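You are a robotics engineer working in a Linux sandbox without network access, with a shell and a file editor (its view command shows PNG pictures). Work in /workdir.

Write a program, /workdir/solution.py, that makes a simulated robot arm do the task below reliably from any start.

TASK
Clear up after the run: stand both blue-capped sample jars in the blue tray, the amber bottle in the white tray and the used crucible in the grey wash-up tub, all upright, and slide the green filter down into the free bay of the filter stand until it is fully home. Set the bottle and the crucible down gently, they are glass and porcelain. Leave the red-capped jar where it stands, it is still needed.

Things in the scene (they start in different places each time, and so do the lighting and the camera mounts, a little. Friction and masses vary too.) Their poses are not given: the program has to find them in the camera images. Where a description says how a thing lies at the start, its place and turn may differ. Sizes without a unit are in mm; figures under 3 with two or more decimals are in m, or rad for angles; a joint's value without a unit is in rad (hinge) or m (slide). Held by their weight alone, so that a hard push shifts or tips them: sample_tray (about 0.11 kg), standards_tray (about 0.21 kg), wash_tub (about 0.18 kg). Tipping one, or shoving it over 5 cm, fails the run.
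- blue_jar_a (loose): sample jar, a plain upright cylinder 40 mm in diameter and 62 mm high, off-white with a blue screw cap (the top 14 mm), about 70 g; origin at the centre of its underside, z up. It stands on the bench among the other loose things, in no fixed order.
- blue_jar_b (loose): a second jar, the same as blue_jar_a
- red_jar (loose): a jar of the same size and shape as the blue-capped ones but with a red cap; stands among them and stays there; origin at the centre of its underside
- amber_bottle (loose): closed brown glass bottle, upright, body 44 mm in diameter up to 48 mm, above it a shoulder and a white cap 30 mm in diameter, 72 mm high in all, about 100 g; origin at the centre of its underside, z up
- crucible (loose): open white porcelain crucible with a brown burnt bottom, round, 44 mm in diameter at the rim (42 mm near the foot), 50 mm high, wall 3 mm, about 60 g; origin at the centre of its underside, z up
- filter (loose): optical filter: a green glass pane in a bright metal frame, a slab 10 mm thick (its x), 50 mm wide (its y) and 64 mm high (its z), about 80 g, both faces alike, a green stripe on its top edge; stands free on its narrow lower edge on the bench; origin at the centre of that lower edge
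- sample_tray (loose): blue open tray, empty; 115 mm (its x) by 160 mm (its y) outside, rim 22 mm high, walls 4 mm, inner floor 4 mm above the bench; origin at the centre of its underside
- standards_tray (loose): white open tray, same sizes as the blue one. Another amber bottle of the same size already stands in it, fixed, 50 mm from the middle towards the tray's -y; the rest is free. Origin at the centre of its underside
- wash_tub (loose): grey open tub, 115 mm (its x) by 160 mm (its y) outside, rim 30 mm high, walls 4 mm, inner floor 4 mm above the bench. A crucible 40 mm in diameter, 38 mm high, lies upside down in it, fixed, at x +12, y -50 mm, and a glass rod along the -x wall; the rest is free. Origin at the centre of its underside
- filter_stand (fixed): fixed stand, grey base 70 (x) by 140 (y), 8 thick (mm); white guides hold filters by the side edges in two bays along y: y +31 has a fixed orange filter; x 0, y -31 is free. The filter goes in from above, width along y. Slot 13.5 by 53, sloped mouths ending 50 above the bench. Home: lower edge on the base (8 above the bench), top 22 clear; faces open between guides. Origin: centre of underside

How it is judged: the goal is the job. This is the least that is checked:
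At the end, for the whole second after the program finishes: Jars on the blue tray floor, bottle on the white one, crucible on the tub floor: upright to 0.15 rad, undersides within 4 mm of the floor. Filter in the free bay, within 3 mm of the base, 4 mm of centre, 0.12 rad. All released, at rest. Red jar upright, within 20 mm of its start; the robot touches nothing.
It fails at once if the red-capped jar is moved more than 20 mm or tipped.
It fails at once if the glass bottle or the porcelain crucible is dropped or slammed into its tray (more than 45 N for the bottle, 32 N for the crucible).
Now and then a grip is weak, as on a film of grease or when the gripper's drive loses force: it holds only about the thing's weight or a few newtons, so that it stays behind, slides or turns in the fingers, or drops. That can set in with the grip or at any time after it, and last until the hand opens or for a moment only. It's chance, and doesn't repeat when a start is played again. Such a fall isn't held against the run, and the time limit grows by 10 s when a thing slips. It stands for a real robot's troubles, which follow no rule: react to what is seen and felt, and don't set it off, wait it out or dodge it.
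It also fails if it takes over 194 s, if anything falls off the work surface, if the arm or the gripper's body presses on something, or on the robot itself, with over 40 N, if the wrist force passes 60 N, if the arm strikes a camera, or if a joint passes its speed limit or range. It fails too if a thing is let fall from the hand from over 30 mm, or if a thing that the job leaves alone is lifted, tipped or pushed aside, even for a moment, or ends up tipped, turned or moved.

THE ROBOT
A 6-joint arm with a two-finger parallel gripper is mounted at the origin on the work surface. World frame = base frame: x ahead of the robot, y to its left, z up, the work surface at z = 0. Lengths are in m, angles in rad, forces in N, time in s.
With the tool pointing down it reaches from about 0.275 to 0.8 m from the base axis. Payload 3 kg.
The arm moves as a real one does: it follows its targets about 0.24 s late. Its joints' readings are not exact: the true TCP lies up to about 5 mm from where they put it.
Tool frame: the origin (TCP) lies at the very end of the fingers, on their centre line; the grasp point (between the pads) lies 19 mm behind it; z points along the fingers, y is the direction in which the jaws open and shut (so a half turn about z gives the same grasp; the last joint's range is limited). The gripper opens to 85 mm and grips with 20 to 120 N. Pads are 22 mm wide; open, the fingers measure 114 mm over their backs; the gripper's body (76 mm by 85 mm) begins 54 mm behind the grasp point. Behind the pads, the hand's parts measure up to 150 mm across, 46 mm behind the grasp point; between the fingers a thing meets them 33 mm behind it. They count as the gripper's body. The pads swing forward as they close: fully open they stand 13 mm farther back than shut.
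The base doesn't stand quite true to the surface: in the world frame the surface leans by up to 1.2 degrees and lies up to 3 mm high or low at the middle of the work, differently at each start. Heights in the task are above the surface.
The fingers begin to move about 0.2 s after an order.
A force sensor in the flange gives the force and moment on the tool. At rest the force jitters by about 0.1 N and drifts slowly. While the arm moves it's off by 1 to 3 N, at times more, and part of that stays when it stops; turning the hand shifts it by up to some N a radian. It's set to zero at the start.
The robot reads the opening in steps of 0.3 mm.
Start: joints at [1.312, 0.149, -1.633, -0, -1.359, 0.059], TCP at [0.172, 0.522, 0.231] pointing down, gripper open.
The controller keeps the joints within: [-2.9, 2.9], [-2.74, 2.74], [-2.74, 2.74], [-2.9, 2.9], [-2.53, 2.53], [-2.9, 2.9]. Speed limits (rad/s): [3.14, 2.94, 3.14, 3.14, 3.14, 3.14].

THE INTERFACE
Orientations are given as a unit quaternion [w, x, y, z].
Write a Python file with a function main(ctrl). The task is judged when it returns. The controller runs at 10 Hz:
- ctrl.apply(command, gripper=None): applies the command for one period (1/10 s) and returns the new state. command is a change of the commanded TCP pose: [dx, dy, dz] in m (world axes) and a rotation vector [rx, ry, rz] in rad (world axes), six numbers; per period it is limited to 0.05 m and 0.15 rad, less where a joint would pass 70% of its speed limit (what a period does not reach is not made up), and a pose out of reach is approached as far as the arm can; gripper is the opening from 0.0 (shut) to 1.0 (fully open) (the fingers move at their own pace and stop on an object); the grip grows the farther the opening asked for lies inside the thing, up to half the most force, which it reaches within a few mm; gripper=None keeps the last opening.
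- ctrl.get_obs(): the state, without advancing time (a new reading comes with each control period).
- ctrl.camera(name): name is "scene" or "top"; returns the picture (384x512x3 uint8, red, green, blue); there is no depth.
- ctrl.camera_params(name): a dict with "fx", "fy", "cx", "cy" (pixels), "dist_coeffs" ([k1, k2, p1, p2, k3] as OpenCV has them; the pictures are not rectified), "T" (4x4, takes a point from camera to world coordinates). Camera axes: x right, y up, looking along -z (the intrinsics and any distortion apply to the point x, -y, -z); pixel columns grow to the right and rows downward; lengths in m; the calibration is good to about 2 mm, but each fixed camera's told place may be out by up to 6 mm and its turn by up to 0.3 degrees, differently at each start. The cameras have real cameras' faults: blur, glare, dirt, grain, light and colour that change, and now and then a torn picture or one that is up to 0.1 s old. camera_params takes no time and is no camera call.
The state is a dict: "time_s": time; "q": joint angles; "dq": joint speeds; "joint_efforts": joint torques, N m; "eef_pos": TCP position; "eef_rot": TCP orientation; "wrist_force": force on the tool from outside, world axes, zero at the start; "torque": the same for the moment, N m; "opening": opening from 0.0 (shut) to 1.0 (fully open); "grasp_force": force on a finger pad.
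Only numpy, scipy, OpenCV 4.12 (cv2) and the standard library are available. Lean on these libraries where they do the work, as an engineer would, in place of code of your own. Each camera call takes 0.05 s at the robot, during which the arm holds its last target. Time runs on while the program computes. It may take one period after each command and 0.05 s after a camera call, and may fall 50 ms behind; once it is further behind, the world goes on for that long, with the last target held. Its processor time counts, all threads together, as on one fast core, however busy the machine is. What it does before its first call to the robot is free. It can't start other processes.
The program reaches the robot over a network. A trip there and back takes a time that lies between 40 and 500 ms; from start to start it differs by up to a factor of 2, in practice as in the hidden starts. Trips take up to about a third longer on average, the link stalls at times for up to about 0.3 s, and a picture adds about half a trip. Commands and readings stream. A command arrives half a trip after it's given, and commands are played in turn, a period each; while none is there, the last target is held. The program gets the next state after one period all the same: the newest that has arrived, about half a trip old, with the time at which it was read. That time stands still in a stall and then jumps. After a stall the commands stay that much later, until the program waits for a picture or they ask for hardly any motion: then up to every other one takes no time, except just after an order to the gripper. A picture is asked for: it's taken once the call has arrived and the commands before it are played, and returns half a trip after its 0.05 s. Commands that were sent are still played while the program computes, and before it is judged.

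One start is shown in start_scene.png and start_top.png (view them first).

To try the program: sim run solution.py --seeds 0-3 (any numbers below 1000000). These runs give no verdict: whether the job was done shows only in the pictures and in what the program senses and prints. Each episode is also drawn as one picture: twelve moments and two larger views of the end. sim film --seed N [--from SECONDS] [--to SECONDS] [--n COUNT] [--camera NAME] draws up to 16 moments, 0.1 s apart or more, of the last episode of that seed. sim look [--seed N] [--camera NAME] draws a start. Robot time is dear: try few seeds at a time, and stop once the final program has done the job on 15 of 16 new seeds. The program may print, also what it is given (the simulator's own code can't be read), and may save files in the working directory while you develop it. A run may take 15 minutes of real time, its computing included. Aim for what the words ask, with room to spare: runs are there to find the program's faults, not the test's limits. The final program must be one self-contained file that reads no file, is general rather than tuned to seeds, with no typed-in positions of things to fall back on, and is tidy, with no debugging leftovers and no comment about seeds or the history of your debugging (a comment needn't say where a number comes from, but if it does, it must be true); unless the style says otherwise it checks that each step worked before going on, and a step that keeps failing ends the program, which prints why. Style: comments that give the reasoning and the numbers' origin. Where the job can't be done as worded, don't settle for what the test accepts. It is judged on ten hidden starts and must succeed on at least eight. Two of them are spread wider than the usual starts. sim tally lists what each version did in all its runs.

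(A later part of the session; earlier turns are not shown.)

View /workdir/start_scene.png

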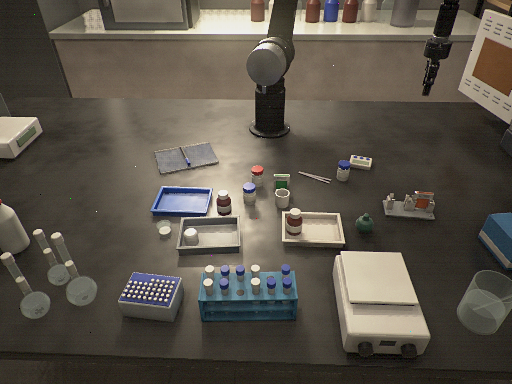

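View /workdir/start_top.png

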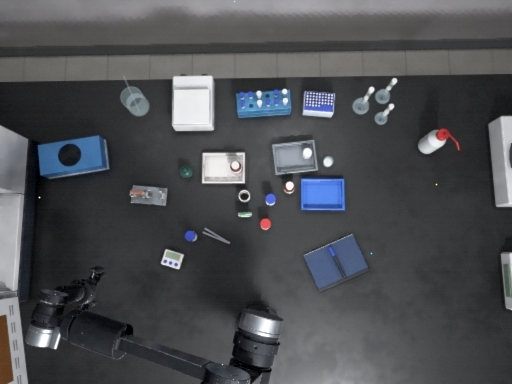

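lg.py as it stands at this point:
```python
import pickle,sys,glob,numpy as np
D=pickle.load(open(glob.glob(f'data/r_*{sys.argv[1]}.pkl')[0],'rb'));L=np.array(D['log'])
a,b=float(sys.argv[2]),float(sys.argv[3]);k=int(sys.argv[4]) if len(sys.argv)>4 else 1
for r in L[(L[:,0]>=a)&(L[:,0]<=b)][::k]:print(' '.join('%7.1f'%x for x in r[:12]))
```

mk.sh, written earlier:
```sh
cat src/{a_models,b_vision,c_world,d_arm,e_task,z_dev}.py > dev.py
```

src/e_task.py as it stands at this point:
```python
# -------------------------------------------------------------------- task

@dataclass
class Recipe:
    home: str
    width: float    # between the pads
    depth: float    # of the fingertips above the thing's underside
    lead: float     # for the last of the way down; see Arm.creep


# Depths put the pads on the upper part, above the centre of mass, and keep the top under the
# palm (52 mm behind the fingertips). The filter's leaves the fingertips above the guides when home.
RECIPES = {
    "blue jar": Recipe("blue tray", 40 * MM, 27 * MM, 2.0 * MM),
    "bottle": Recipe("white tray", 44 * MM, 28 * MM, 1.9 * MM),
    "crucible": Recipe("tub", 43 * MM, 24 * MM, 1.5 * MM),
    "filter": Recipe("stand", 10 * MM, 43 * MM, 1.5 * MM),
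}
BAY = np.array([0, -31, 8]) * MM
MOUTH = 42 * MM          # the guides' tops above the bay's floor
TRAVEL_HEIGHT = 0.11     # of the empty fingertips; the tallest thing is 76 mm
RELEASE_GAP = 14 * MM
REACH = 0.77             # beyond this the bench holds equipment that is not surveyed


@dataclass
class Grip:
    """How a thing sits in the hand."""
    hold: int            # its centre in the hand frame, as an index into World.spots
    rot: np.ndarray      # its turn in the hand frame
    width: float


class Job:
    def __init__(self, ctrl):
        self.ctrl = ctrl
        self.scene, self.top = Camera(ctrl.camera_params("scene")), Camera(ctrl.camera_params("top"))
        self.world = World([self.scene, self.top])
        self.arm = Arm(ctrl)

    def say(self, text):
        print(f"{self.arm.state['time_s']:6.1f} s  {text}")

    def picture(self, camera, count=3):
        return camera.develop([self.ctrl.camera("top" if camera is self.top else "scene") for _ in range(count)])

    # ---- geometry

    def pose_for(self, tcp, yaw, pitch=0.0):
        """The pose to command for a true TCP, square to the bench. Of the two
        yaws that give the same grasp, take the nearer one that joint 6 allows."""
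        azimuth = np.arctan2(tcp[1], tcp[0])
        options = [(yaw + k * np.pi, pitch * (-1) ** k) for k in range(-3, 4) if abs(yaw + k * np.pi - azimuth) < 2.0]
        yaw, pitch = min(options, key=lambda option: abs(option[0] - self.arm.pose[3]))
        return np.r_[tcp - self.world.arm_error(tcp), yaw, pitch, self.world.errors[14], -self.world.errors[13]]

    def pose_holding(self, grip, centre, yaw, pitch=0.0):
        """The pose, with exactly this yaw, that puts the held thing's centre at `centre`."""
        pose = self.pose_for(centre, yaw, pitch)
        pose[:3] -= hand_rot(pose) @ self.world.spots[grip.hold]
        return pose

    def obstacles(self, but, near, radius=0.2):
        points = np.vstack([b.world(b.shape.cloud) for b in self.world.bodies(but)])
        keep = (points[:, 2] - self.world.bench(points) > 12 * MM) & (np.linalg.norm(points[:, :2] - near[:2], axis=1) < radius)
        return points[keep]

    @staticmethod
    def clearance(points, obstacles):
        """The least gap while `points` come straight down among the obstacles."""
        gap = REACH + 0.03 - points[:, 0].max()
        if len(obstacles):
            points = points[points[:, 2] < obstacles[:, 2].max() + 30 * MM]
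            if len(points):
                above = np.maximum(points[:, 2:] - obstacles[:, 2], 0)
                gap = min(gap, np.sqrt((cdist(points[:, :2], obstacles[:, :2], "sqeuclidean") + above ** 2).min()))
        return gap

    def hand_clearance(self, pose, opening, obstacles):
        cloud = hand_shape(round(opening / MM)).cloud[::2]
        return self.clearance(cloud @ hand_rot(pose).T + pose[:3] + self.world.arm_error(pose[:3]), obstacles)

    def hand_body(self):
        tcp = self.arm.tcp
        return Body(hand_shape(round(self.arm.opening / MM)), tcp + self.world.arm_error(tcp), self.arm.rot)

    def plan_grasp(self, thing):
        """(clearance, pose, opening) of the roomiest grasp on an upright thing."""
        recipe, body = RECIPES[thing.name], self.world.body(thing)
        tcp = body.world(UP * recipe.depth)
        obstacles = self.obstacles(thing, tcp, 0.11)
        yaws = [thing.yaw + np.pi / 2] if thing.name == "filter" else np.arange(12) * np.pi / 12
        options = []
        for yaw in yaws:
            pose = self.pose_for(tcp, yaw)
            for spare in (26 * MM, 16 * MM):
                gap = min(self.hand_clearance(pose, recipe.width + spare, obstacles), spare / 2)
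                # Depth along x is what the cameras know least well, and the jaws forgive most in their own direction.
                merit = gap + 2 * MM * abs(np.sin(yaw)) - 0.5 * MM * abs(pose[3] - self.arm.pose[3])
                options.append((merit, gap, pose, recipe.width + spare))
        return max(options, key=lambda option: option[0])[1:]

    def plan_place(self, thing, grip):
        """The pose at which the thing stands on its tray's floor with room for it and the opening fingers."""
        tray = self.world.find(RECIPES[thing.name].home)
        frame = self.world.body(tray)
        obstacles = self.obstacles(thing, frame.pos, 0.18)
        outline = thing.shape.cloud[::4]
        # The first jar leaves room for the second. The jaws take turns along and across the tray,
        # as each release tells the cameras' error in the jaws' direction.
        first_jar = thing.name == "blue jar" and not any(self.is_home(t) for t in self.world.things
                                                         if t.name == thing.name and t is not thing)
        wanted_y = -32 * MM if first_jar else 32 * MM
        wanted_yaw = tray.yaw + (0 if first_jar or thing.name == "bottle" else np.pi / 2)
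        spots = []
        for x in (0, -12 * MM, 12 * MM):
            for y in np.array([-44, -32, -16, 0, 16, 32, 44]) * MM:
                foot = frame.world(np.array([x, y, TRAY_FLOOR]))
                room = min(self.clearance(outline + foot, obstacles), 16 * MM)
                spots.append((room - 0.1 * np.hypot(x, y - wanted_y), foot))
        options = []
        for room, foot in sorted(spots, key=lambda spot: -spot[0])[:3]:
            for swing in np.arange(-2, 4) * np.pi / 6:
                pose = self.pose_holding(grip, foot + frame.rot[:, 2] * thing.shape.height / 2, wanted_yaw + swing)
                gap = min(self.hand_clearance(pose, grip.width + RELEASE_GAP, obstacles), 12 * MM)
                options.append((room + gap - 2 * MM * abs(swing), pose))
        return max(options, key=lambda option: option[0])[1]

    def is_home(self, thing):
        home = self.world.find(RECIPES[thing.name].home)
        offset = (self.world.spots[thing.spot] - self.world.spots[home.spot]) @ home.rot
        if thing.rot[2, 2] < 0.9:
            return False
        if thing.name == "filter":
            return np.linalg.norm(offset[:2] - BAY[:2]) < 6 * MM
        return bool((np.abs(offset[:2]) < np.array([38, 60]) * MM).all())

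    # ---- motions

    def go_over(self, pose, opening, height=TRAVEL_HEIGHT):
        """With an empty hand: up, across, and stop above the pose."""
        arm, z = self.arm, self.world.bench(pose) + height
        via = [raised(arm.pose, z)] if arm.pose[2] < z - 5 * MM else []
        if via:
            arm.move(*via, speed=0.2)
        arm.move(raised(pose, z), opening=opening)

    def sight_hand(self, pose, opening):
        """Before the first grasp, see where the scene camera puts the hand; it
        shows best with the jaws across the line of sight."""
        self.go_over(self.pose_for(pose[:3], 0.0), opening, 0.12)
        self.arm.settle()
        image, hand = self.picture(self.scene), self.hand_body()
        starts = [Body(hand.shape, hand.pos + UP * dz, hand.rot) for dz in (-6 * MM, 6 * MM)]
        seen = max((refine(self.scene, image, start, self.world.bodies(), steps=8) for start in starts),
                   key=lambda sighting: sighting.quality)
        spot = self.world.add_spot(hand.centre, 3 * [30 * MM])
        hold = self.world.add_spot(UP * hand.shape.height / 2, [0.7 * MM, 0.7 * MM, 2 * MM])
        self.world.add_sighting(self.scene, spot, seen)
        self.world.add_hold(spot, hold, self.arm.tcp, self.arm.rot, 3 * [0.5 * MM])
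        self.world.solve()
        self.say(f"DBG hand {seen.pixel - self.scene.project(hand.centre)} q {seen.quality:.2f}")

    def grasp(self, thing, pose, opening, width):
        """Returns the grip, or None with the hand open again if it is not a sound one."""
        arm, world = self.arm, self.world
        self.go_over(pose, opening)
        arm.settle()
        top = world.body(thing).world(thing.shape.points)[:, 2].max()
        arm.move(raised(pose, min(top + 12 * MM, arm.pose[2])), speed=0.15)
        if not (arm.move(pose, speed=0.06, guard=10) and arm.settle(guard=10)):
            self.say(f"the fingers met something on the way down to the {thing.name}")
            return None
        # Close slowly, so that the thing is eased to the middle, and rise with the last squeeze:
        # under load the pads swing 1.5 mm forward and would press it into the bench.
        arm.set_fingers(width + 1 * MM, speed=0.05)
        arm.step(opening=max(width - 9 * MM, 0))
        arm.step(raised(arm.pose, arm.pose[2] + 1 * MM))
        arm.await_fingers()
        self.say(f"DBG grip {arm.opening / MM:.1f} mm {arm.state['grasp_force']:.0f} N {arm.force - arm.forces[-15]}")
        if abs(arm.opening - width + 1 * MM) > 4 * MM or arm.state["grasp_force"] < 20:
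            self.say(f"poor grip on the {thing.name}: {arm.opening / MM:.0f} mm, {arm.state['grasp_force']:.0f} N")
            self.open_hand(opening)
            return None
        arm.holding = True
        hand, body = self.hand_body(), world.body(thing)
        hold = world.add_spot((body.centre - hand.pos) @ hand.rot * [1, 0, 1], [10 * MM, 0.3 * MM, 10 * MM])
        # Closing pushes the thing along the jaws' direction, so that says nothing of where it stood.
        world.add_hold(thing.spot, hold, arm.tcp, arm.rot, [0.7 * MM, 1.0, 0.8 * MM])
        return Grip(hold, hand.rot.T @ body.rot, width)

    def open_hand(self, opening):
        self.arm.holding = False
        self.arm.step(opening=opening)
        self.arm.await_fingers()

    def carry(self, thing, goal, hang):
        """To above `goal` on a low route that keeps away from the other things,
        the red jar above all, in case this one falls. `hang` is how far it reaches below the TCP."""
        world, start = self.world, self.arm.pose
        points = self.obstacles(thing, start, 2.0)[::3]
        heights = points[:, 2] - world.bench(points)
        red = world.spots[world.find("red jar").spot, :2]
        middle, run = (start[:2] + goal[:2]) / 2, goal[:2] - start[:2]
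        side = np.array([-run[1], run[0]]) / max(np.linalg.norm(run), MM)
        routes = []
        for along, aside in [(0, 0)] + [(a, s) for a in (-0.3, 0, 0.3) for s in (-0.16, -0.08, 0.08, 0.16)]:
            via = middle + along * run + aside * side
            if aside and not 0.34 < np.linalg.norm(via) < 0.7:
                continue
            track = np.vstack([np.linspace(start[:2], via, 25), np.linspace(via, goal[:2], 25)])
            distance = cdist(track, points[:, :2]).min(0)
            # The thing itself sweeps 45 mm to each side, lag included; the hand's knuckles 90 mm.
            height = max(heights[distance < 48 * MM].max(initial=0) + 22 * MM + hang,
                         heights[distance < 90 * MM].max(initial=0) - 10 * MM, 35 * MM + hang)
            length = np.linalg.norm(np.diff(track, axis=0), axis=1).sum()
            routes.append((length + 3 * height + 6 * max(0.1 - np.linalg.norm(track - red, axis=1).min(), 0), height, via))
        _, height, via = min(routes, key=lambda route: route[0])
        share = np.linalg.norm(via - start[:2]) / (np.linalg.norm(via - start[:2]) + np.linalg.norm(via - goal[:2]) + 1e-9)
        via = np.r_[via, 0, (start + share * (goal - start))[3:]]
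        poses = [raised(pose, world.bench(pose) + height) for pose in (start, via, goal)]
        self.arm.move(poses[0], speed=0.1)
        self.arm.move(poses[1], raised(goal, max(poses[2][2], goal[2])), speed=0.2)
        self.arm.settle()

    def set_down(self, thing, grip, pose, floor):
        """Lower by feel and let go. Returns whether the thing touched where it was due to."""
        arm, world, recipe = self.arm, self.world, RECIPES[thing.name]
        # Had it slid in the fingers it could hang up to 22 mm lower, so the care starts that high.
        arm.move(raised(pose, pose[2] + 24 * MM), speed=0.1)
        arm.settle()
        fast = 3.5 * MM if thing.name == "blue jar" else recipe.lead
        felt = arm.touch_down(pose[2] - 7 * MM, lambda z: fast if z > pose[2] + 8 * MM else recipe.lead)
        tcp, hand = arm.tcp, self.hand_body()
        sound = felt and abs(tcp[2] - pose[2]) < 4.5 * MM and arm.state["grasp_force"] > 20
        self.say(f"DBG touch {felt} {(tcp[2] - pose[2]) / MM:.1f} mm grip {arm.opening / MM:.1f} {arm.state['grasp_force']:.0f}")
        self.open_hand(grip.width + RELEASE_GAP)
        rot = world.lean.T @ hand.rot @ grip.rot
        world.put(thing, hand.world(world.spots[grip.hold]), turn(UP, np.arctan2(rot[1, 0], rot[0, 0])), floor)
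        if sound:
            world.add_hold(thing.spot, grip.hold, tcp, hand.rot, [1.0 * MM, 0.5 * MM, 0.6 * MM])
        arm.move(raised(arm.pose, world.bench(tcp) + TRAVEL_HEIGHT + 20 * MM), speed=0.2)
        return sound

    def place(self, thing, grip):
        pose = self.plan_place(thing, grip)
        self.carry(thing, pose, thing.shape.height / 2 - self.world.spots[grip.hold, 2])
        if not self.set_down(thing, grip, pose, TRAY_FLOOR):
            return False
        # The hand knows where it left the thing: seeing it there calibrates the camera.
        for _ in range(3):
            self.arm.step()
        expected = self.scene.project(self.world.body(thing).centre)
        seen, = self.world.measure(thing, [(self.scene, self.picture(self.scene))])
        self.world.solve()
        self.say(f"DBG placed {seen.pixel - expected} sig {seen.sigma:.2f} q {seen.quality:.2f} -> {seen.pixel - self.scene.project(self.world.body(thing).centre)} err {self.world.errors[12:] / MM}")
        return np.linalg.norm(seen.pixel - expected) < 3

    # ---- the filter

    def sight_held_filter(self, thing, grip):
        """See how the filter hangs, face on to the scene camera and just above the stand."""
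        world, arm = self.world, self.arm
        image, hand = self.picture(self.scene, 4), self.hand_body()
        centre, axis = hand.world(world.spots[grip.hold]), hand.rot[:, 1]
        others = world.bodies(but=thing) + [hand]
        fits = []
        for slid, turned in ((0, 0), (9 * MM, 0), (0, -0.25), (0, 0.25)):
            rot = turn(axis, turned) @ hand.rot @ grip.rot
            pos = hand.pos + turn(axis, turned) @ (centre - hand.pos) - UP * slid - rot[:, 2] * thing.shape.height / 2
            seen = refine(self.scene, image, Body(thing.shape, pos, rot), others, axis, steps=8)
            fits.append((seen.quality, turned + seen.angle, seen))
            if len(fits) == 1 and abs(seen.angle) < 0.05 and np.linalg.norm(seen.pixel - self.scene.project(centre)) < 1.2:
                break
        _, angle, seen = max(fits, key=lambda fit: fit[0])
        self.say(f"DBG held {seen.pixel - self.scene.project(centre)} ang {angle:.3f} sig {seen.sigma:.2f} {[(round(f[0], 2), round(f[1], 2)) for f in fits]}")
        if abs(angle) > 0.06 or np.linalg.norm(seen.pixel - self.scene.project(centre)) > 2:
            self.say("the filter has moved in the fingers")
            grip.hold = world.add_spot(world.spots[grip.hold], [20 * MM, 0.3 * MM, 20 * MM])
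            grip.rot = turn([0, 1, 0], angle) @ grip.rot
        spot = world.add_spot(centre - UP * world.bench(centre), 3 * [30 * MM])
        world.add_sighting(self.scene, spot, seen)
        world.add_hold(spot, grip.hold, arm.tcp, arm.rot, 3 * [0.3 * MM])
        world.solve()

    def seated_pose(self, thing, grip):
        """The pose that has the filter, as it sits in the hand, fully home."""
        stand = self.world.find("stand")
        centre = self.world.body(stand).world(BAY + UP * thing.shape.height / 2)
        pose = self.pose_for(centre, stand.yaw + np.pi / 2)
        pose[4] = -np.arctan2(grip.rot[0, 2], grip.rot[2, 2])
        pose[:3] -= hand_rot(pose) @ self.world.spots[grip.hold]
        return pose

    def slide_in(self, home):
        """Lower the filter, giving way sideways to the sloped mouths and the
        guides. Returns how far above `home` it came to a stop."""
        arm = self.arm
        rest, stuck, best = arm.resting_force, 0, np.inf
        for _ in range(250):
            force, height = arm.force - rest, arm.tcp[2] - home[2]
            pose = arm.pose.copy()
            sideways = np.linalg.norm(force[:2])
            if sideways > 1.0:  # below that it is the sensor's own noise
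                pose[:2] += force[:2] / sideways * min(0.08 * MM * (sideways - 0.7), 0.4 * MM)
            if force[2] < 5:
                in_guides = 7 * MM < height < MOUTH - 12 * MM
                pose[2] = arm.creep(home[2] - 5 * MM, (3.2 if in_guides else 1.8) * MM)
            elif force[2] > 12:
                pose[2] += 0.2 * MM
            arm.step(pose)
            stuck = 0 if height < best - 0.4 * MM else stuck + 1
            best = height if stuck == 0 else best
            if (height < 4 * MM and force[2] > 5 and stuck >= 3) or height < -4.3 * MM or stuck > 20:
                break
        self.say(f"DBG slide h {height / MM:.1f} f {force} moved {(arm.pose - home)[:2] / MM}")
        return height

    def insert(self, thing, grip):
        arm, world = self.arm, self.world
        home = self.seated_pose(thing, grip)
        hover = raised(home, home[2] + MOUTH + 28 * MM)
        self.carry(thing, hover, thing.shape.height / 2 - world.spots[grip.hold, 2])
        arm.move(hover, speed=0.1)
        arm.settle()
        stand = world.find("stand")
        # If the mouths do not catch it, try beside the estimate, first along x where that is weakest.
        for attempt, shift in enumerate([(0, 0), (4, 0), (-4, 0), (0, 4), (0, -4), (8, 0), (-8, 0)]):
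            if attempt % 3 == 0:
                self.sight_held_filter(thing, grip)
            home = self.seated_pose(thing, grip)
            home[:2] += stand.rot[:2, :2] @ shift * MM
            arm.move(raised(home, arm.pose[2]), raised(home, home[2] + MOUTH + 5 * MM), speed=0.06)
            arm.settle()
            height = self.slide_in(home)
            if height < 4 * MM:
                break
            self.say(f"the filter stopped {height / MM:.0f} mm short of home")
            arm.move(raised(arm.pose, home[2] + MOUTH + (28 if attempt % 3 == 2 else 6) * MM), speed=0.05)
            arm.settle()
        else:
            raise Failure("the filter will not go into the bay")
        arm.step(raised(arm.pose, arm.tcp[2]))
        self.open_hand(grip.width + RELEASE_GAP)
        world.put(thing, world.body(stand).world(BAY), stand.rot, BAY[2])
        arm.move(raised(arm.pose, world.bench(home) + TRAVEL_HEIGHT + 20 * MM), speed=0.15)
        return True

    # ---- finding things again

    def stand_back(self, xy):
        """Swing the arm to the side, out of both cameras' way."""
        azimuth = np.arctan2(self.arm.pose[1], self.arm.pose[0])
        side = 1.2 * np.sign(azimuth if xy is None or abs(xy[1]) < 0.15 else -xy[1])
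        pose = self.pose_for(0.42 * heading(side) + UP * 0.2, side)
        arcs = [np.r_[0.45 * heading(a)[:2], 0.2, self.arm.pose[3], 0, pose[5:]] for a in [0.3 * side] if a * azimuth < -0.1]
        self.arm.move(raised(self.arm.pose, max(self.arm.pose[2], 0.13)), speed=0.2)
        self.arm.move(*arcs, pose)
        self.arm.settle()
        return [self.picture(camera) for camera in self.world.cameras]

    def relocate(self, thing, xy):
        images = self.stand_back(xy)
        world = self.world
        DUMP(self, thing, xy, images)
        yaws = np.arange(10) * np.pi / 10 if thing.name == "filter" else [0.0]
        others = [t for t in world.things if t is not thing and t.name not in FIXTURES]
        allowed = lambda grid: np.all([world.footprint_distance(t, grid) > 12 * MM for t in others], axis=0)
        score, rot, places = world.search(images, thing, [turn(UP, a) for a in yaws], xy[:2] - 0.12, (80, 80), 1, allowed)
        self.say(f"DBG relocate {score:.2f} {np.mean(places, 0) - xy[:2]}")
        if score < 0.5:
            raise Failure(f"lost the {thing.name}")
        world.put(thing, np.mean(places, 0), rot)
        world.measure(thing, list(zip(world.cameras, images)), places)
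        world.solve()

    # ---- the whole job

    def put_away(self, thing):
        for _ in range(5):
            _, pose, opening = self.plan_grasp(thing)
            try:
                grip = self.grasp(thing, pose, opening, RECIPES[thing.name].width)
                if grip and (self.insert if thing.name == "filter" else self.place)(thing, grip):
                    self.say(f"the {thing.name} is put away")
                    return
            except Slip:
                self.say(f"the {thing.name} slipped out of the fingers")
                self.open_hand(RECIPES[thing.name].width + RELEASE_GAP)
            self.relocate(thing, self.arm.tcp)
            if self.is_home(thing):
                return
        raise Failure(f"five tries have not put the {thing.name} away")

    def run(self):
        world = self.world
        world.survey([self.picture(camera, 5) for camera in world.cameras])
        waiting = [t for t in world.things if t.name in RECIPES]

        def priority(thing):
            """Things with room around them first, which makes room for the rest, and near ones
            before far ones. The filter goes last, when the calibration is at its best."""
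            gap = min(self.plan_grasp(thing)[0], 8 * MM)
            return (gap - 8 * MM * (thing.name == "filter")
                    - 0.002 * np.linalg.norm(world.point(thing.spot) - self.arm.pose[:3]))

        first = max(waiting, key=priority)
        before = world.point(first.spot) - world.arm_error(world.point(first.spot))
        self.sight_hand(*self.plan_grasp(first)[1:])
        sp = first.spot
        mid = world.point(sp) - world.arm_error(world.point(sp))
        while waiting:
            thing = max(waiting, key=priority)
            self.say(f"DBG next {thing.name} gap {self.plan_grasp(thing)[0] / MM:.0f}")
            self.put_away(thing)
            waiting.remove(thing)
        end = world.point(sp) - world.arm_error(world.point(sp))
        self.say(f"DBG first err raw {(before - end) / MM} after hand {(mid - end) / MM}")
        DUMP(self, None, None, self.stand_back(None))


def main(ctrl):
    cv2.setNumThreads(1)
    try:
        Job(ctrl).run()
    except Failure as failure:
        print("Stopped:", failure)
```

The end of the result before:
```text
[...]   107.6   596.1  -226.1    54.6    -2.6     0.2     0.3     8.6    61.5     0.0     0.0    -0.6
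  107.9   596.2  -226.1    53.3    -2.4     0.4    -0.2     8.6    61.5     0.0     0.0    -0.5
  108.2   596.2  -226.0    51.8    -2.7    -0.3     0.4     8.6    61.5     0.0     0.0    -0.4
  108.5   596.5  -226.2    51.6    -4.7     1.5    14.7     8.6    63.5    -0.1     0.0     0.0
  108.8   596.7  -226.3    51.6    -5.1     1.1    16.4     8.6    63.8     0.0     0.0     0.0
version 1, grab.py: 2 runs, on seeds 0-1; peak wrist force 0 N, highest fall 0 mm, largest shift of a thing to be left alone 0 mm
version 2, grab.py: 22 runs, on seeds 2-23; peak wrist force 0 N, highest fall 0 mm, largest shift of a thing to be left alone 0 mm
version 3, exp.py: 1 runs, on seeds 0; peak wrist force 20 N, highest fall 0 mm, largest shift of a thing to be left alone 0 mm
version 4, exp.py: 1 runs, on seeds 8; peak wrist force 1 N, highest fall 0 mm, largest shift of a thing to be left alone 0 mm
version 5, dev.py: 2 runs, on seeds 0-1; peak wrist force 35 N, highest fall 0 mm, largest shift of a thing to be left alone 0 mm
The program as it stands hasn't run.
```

```bash
cd /workdir; python3 - <<'E'
s=open('src/e_task.py').read()
a=s.index("        # Close slowly");b=s.index("        arm.await_fingers()\n        self.say(f\"DBG grip")
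s=s[:a]+'''        # Close slowly, so that the thing is eased to the middle, and rise with the squeeze: under
        # load the pads swing about 3 mm forward, which would press it into the bench with 30 N.
        arm.set_fingers(width + 1 * MM, speed=0.05)
        before = arm.tcp
        for squeeze in range(6):
            arm.step(raised(arm.pose, arm.pose[2] + 0.6 * MM), opening=width - squeeze * MM)
        arm.step(opening=max(width - 9 * MM, 0))
'''+s[b:]
s=s.replace("{arm.force - arm.forces[-15]}","peak {np.max(arm.forces[-15:], 0)[2] - arm.forces[-16][2]:.0f} end {arm.force[2] - arm.forces[-16][2]:.0f} rise {(arm.tcp - before)[2] / MM:.1f}")
open('src/e_task.py','w').write(s)
E
bash mk.sh; time sim run dev.py --seeds 2-5 | grep -v "put away\|next"
```

```text
seed 2: ran (134.58 s, 5.97 s of it while the program computed)
  peaks (forces smoothed over 0.04 s; joint_speed as a share of its limit): {'wrist_N': 33.49, 'joint_speed': 0.29}
  printed:
    id 214113_10088
       9.8 s  DBG hand [ 0.51 -0.47] q 0.58
      16.7 s  DBG grip 38.3 mm 57 N peak 25 end 23 rise 0.2
      24.8 s  DBG touch True 0.4 mm grip 38.3 61
      26.4 s  DBG placed [ 1.7  -1.49] sig 0.24 q 0.73 -> [ 0.09 -0.07] err [ 0.09  0.8  10.83 -1.58  1.8  -0.22 -1.2   1.82  0.22]
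      33.1 s  DBG grip 43.7 mm 2 N peak 23 end 0 rise 1.0
      33.1 s  poor grip on the bottle: 44 mm, 2 N
      37.1 s  DBG relocate 0.86 [-0.  0.]
      44.7 s  DBG grip 41.6 mm 57 N peak 30 end 28 rise 0.3
      54.7 s  DBG touch True 2.1 mm grip 41.4 61
      56.3 s  DBG placed [ 0.47 -0.85] sig 0.21 q 0.85 -> [ 0.05 -0.07] err [ 0.45  3.44 13.16 -1.01  2.34 -0.29 -1.53  4.5  -0.97]
      62.7 s  DBG grip 39.6 mm 3 N peak 22 end -1 rise 1.4
      62.7 s  poor grip on the blue jar: 40 mm, 3 N
      67.6 s  DBG relocate 0.65 [0. 0.]
      75.5 s  DBG grip 38.3 mm 58 N peak 24 end 21 rise 0.2
      83.7 s  DBG touch True 0.1 mm grip 38.3 61
      85.3 s  DBG placed [ 0.6  -0.33] sig 0.24 q 0.82 -> [ 0.08 -0.08] err [ 0.62  3.4  13.17 -1.38  2.24 -0.45 -0.82  5.81 -1.05]
      91.6 s  DBG grip 41.4 mm 57 N peak 34 end 30 rise 0.3
     103.0 s  DBG touch True -0.1 mm grip 41.4 62
     104.7 s  DBG placed [0.38 0.38] sig 0.23 q 0.49 -> [0.03 0.1 ] err [ 0.46  4.29 13.52 -1.63  2.63 -0.44 -1.37  5.1  -0.45]
     111.5 s  DBG grip 8.6 mm 59 N peak 15 end 11 rise 0.1
     116.1 s  DBG held [ 0.14 -0.2 ] ang 0.004 sig 0.23 [(np.float64(0.71), np.float64(0.0))]
     126.7 s  DBG slide h 0.3 f [-1.81 -2.1  18.06] moved [-0.53  0.13]
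     128.1 s  DBG first err raw [-6.62  5.79 -0.97] after hand [-6.04  2.09 -2.17]
seed 3: ran (114.22 s, 5.83 s of it while the program computed)
  peaks (forces smoothed over 0.04 s; joint_speed as a share of its limit): {'wrist_N': 38.82, 'joint_speed': 0.36}
  printed:
    id 214112_62379
      10.4 s  DBG hand [ 0.1  -0.53] q 0.63
      17.6 s  DBG grip 38.3 mm 57 N peak 24 end 24 rise 0.3
      25.7 s  DBG touch True -0.3 mm grip 38.3 61
      27.3 s  DBG placed [-1.08 -0.45] sig 0.23 q 0.72 -> [-0.23 -0.06] err [-0.82  9.04  3.35 -1.75  1.66  0.09 -0.75  0.33  0.07]
      34.2 s  DBG grip 42.1 mm 56 N peak 38 end 34 rise 0.3
      45.5 s  DBG touch True -0.5 mm grip 41.9 61
      47.3 s  DBG placed [0.13 0.7 ] sig 0.26 q 0.53 -> [0.02 0.1 ] err [-1.22  9.16  4.29 -1.64  2.25  0.31 -0.85  0.85  0.36]
      53.6 s  DBG grip 41.6 mm 57 N peak 30 end 29 rise 0.3
      62.8 s  DBG touch True 2.3 mm grip 41.4 62
      64.4 s  DBG placed [ 0.57 -1.06] sig 0.21 q 0.83 -> [ 0.09 -0.06] err [-1.06 14.4   5.37 -1.41  2.15  0.15 -2.74  2.81 -2.45]
      71.0 s  DBG grip 38.3 mm 57 N peak 23 end 22 rise 0.2
      81.3 s  DBG touch True -0.1 mm grip 38.3 61
      82.9 s  DBG placed [ 0.41 -0.15] sig 0.23 q 0.74 -> [ 0.05 -0.06] err [-0.96 14.76  5.35 -1.59  2.2   0.04 -2.58  2.72 -2.3 ]
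      90.6 s  DBG grip 8.6 mm 60 N peak 13 end 13 rise 0.1
      95.5 s  DBG held [-0.11 -0.28] ang -0.005 sig 0.22 [(np.float64(0.76), np.float64(-0.0))]
     105.9 s  DBG slide h 0.9 f [-2.02 -1.17 12.01] moved [-0.08 -0.08]
     107.4 s  DBG first err raw [-4.56  0.16 -0.09] after hand [-3.2  -0.29 -1.15]
seed 4: ran (36.58 s, 5.62 s of it while the program computed)
  peaks (forces smoothed over 0.04 s; joint_speed as a share of its limit): {'wrist_N': 23.57, 'joint_speed': 0.29}
  printed:
    id 214112_44521
      10.6 s  DBG hand [ 0.33 -0.29] q 0.68
      17.8 s  DBG grip 39.1 mm 20 N peak 24 end -1 rise 0.0
      28.2 s  DBG touch False -6.3 mm grip 39.1 20
      33.7 s  DBG relocate 0.43 [0.03 0.1 ]
    Stopped: lost the blue jar
seed 5: ran (119.82 s, 6.17 s of it while the program computed)
  peaks (forces smoothed over 0.04 s; joint_speed as a share of its limit): {'wrist_N': 30.99, 'joint_speed': 0.45}
  printed:
    id 214113_29516
      10.6 s  DBG hand [-0.02 -0.21] q 0.56
      17.9 s  DBG grip 38.3 mm 58 N peak 22 end 21 rise 0.2
      26.2 s  DBG touch True -0.4 mm grip 38.3 62
      27.8 s  DBG placed [-0.73 -0.43] sig 0.29 q 0.59 -> [-0.3  -0.09] err [ 0.08 -5.39 15.48 -0.89  0.76 -0.03  0.99  1.18 -0.43]
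      35.0 s  DBG grip 41.6 mm 57 N peak 31 end 29 rise 0.3
      43.7 s  DBG touch True 6.9 mm grip 40.9 62
      48.4 s  DBG relocate 0.52 [-0. -0.]
      57.2 s  DBG grip 38.3 mm 58 N peak 20 end 20 rise 0.3
      68.4 s  DBG touch True 0.3 mm grip 38.3 61
      70.1 s  DBG placed [-0.53 -0.2 ] sig 0.32 q 0.71 -> [-0.07 -0.07] err [ 0.03 -4.2  15.89 -1.47  1.26 -0.17  0.69  1.61 -0.29]
      78.0 s  DBG grip 42.4 mm 57 N peak 30 end 28 rise 0.4
      88.3 s  DBG touch True 0.2 mm grip 42.1 62
      90.1 s  DBG placed [-0.08  0.11] sig 0.24 q 0.44 -> [-0.01  0.01] err [ 0.01 -4.25 15.88 -1.35  1.39 -0.13  0.87  1.61 -0.56]
      97.2 s  DBG grip 8.6 mm 60 N peak 15 end 12 rise 0.1
     101.8 s  DBG held [0.62 0.19] ang -0.005 sig 0.26 [(np.float64(0.71), np.float64(-0.0))]
     112.5 s  DBG slide h 0.6 f [-2.96  0.04 14.63] moved [-0.71  1.07]
     114.0 s  DBG first err raw [-2.61 -0.2  -0.35] after hand [-2.06  0.13 -0.79]
seed 2 drawn, picture: /workdir/pics/film_32_2.png
seed 3 drawn, picture: /workdir/pics/film_32_3.png
seed 4 drawn, picture: /workdir/pics/film_32_4.png
seed 5 drawn, picture: /workdir/pics/film_32_5.png
4 run

real	1m26.459s
user	0m0.019s
sys	0m0.011s
```

```bash
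cd /workdir; python3 lg.py 44521 16 22 ; echo; python3 lg.py 62379 32.8 35.2; echo;  python3 lg.py 10088 32 33.5; sim film --seed 4 --from 17 --to 33 --n 12
```

View /workdir/pics/film_32_4.png

```text
   16.0   452.7   163.5    27.4     0.4     0.0     0.6    66.0     0.0     0.0     0.0     0.0
   16.1   452.6   163.4    27.3     0.6     0.2     0.6    66.0     0.0     0.0     0.0     0.0
   16.2   452.7   163.5    27.2     0.2     0.2     0.4    66.0     0.0     0.0     0.0     0.0
   16.3   452.6   163.4    27.2     0.1    -0.2     0.4    66.0     0.0     0.0     0.0     0.0
   16.4   452.6   163.4    27.1    -0.1    -0.0     0.6    61.9     0.0     0.0     0.0     0.0
   16.5   452.6   163.4    27.1    -0.1    -0.1     0.7    57.6     0.0     0.0     0.0     0.0
   16.6   452.6   163.4    27.1     0.1    -0.0     0.3    53.6     0.0     0.0     0.0     0.0
   16.7   452.6   163.4    27.2     0.8    -0.0     1.2    49.5     0.2     0.0     0.0     0.6
   16.8   452.5   163.6    27.1     0.6    -0.2     1.4    45.2     0.2     0.0     0.0     0.6
   16.9   452.4   164.0    27.1     0.6    -0.3     1.0    41.1     0.2     0.0     0.0     0.6
   17.0   452.3   164.1    27.1     0.4    -0.4     0.7    40.1     0.2     0.0     0.0     0.6
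   17.1   452.4   164.1    27.2    -0.7    -0.4     7.7    39.3    15.5     0.0     0.0     0.6
   17.2   452.4   164.1    27.2    -2.8    -1.0    16.6    38.8    38.8     0.0     0.0     0.6
   17.3   452.5   164.1    27.3    -4.1    -1.3    24.0    38.3    57.2     0.0     0.0     0.0
   17.4   452.4   164.1    27.3    -3.1    -0.7    22.5    38.3    57.4     0.0     0.0     0.0
   17.5   452.4   164.1    27.3    -1.5    -0.3    21.7    38.3    57.5     0.0     0.0     0.0
   17.6   452.3   164.1    27.2     1.7     0.3     1.4    38.3    59.3     0.0     0.0     0.0
   17.7   451.8   164.0    27.1     0.9     0.8    -0.3    39.1    21.2     0.0     0.0     0.0
   17.8   451.0   163.6    27.2     0.7     0.2    -0.3    39.1    20.2     0.0     0.0     0.0
   17.9   451.2   163.6    28.1     0.8     0.3    -0.6    39.1    20.2     0.0     0.0     2.9
   18.0   451.5   163.8    29.2     0.7    -0.2    -0.5    39.1    20.2     0.0     0.0     5.8
   18.1   451.4   163.7    30.1     1.5     0.1    -0.6    39.1    20.2     0.0     0.0     8.6
   18.2   450.8   163.4    32.1     1.1    -0.1    -1.2    39.1    20.2     0.0     0.0     8.6
   18.3   449.7   162.9    36.1     1.0    -0.2    -1.6    39.1    20.2     0.0     0.0     8.6
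   18.4   449.9   163.1    43.1     0.3     0.2    -0.7    39.1    20.2     0.0     0.0     8.6
   18.5   451.2   163.7    51.2     0.3    -0.5    -1.1    39.1    20.2     0.0     0.0     8.6
   18.6   452.0   164.0    60.8     0.6     0.5    -0.8    39.1    20.2     0.0     0.0     5.8
   18.7   452.2   164.1    68.7     0.5     0.6    -1.4    39.1    20.2     0.0     0.0     2.9
   18.8   452.4   164.2    77.5     0.5     0.2    -1.9    39.1    20.2     6.3    -0.7    -0.1
   18.9   452.5   164.2    83.5     0.2    -0.0    -0.7    39.1    20.2    12.5    -1.4    -0.1
   19.0   453.5   164.7    88.1     0.3     0.1    -1.2    39.1    20.2    18.8    -2.1    -0.2
   19.1   458.8   166.4    93.0    -0.6     0.8    -0.7    39.1    20.2    18.8    -2.1    -0.2
   19.2   468.5   166.0    95.0    -0.5     0.2    -0.1    39.1    20.2    18.8    -2.1    -0.2
   19.3   482.6   164.2    94.6     0.8    -0.2    -0.1    39.1    20.2    18.8    -2.1    -0.2
   19.4   499.2   162.3    94.3    -0.8     0.2    -1.4    39.1    20.2    15.3    -7.3    -0.1
   19.5   517.2   160.5    94.3     0.5     0.9    -0.6    39.1    20.2    11.7   -12.5    -0.1
   19.6   536.5   157.4    94.1     0.6     1.2     0.5    39.1    20.2     8.2   -17.7    -0.0
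   19.7   551.2   152.1    93.6    -0.9     1.1    -0.9    39.1    20.2     8.2   -17.7    -0.0
   19.8   564.6   142.3    93.1    -0.3     2.7    -0.3    39.1    20.2     8.2   -17.7    -0.0
   19.9   575.3   127.1    92.2     0.3     1.2     0.1    39.1    20.2     8.2   -17.7    -0.0
   20.0   584.3   109.7    91.2     0.6     1.3    -1.2    39.1    20.2     8.2   -17.7    -0.0
   20.1   593.8    90.7    91.0    -0.2     2.0    -1.1    39.1    20.2     8.2   -17.7    -0.0
   20.2   601.6    74.6    91.1     1.3     2.8    -0.0    39.1    20.2     8.2   -17.7    -0.0
   20.3   609.9    57.1    91.2    -0.2     1.2    -0.2    39.1    20.2     8.2   -17.7    -0.0
   20.4   618.2    39.3    91.2     0.5     2.0    -0.8    39.1    20.2     8.2   -17.7    -0.0
   20.5   627.1    19.8    90.9     0.1     1.9    -0.7    39.1    20.2     8.2   -17.7    -0.0
   20.6   635.3     1.8    90.4    -0.1     2.4    -0.3    39.1    20.2     8.2   -17.7    -0.0
   20.7   643.5   -16.1    90.2    -0.7     1.8    -0.3    39.1    20.2     8.2   -17.7    -0.0
   20.8   650.9   -32.5    90.1    -0.6     2.3    -0.1    39.1    20.2     8.2   -17.7    -0.0
   20.9   659.8   -51.7    90.1    -0.3     2.4    -1.1    39.1    20.2     8.2   -17.7    -0.0
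   21.0   667.3   -68.0    90.0    -0.4     2.9    -0.5    39.1    20.2     8.2   -17.7    -0.0
   21.1   676.1   -87.2    90.1    -0.8     3.7    -0.6    39.1    20.2     5.5   -11.8    -0.0
   21.2   683.6  -103.5    90.1     0.3     3.5    -0.9    39.1    20.2     2.7    -5.9    -0.0
   21.3   691.9  -121.8    90.0     0.8     3.4    -0.8    39.1    20.2     0.0     0.0     0.0
   21.4   697.8  -135.3    89.7     0.7     3.6    -0.6    39.1    20.2     0.0     0.0     0.0
   21.5   701.2  -143.7    89.2    -0.0     3.6    -0.6    39.1    20.2     0.0     0.0     0.0
   21.6   702.6  -147.2    89.1     0.2     3.8    -0.8    39.1    20.2     0.0     0.0     0.0
   21.7   703.5  -148.6    89.5     0.5     3.8     0.1    39.1    20.2     0.0     0.0     0.0
   21.8   703.9  -149.0    89.7     0.4     3.9    -0.0    39.1    20.2     0.0     0.0     0.0
   21.9   704.2  -149.2    89.9     0.3     3.9     0.0    39.1    20.2     0.0     0.0     0.0

   32.9   426.3    37.5    22.3    -1.5    -2.4    -0.4    65.0     0.0     0.0     0.0     0.0
   33.0   426.2    37.5    22.2    -1.4    -2.5    -0.3    60.7     0.0     0.0     0.0     0.0
   33.0   426.2    37.4    22.2    -1.5    -2.5    -0.4    56.6     0.0     0.0     0.0     0.0
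   33.2   426.3    37.4    22.3    -1.2    -2.6    -0.5    52.3     0.0     0.0     0.0     0.6
   33.3   426.3    37.5    22.3    -1.5    -2.4    -0.2    48.2     0.0     0.0     0.0     0.6
   33.4   426.3    37.6    22.3    -1.3    -3.3     2.4    44.2     2.4     0.0     0.0     0.6
   33.5   426.3    37.6    22.3    -2.4    -4.3    12.7    43.4    16.5     0.0     0.0     0.6
   33.5   426.3    37.6    22.4    -4.9    -4.3    25.3    42.6    35.3     0.0     0.0     0.6
   33.6   426.4    37.7    22.5    -7.5    -4.1    37.7    42.1    55.4     0.0     0.0     0.6
   33.8   426.4    37.7    22.5    -7.6    -4.3    37.6    42.1    55.4     0.0     0.0     0.0
   33.9   426.4    37.6    22.5    -4.5    -3.3    35.6    42.1    55.7     0.0     0.0     0.0
   34.0   426.4    37.6    22.5    -4.3    -3.4    35.7    42.1    55.7     0.0     0.0     0.0
   34.1   426.3    37.6    22.5    -1.8    -3.0    33.8    42.1    55.9     0.0     0.0     0.0
   34.2   426.3    37.6    22.5    -1.7    -3.0    33.8    42.1    55.9     0.0     0.0     0.0
   34.3   426.3    37.6    22.5    -1.7    -3.0    33.8    42.1    55.9    -0.0     0.0     3.2
   34.4   426.3    37.6    22.6    -1.5    -3.1    27.6    42.1    56.8     0.0     0.0     6.5
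   34.5   425.9    37.6    22.8    -1.1    -2.0     0.2    41.9    60.5     0.0     0.0     9.7
   34.5   424.1    37.3    24.2    -0.4    -2.6    -1.7    41.9    60.7     0.0     0.0     9.7
   34.6   422.2    37.4    29.6    -0.9    -1.7    -2.0    41.9    60.7     0.0     0.0     9.7
   34.8   422.1    37.6    39.1    -1.7    -2.3    -2.1    41.9    60.7     0.0     0.0     6.5
   34.9   424.3    38.0    50.1    -1.1    -2.0    -1.8    41.9    60.7     0.0     0.0     3.2
   35.0   425.6    38.3    59.2    -0.8    -2.0    -1.2    41.9    60.7    -4.3    -4.2    -0.1
   35.0   426.1    38.4    66.5    -1.4    -1.4    -1.2    41.9    60.7    -8.7    -8.5    -0.1
   35.2   425.6    38.3    71.5    -1.7    -2.2    -1.9    41.9    60.7   -13.0   -12.7    -0.2

   32.1   510.3  -142.0    26.6    -2.5     0.6     0.0    52.8     0.0     0.0     0.0     0.6
   32.2   510.5  -142.1    26.7    -2.7     0.6     0.0    48.7     0.0     0.0     0.0     0.6
   32.3   510.4  -142.0    26.6    -1.2     1.0     0.2    44.7     0.4     0.0     0.0     0.6
   32.4   510.4  -142.0    26.7    -1.7     0.6     1.9    43.7     2.3     0.0     0.0     0.6
   32.5   510.5  -142.0    26.7    -5.3    -2.1    13.5    42.9    20.8     0.0     0.0     0.6
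   32.6   510.5  -142.0    26.8    -7.9    -1.4    23.1    42.1    39.6     0.0     0.0     0.6
   32.7   510.4  -141.8    26.7    -1.5    -0.1     0.7    41.9    46.3     0.0     0.0     0.0
   32.8   510.4  -141.8    26.6    -2.4     0.0     0.9    43.7     3.6     0.0     0.0     0.0
   32.9   509.7  -141.7    26.6    -2.5     0.3     0.3    43.7     2.3     0.0     0.0     0.0
   33.0   509.0  -141.5    26.6    -2.9     0.6    -0.3    43.7     2.3     0.0     0.0     0.0
   33.1   509.2  -141.6    27.7    -2.7     0.0     0.2    43.7     2.0     0.0     0.0     0.0
   33.2   509.4  -141.6    28.7    -3.5     0.0    -0.5    43.7     1.9     0.0     0.0     0.0
   33.3   509.6  -141.6    29.2    -3.3    -0.3    -0.4    43.7     1.8     0.0     0.0     0.0
   33.4   509.6  -141.7    29.5    -3.4    -0.2    -0.4    43.7     2.3     0.0     0.0     0.0
   33.5   509.6  -141.4    29.5    -3.1     0.0     0.0    51.8     0.0     0.0     0.0     0.0
picture: /workdir/pics/part_1_4.png
```

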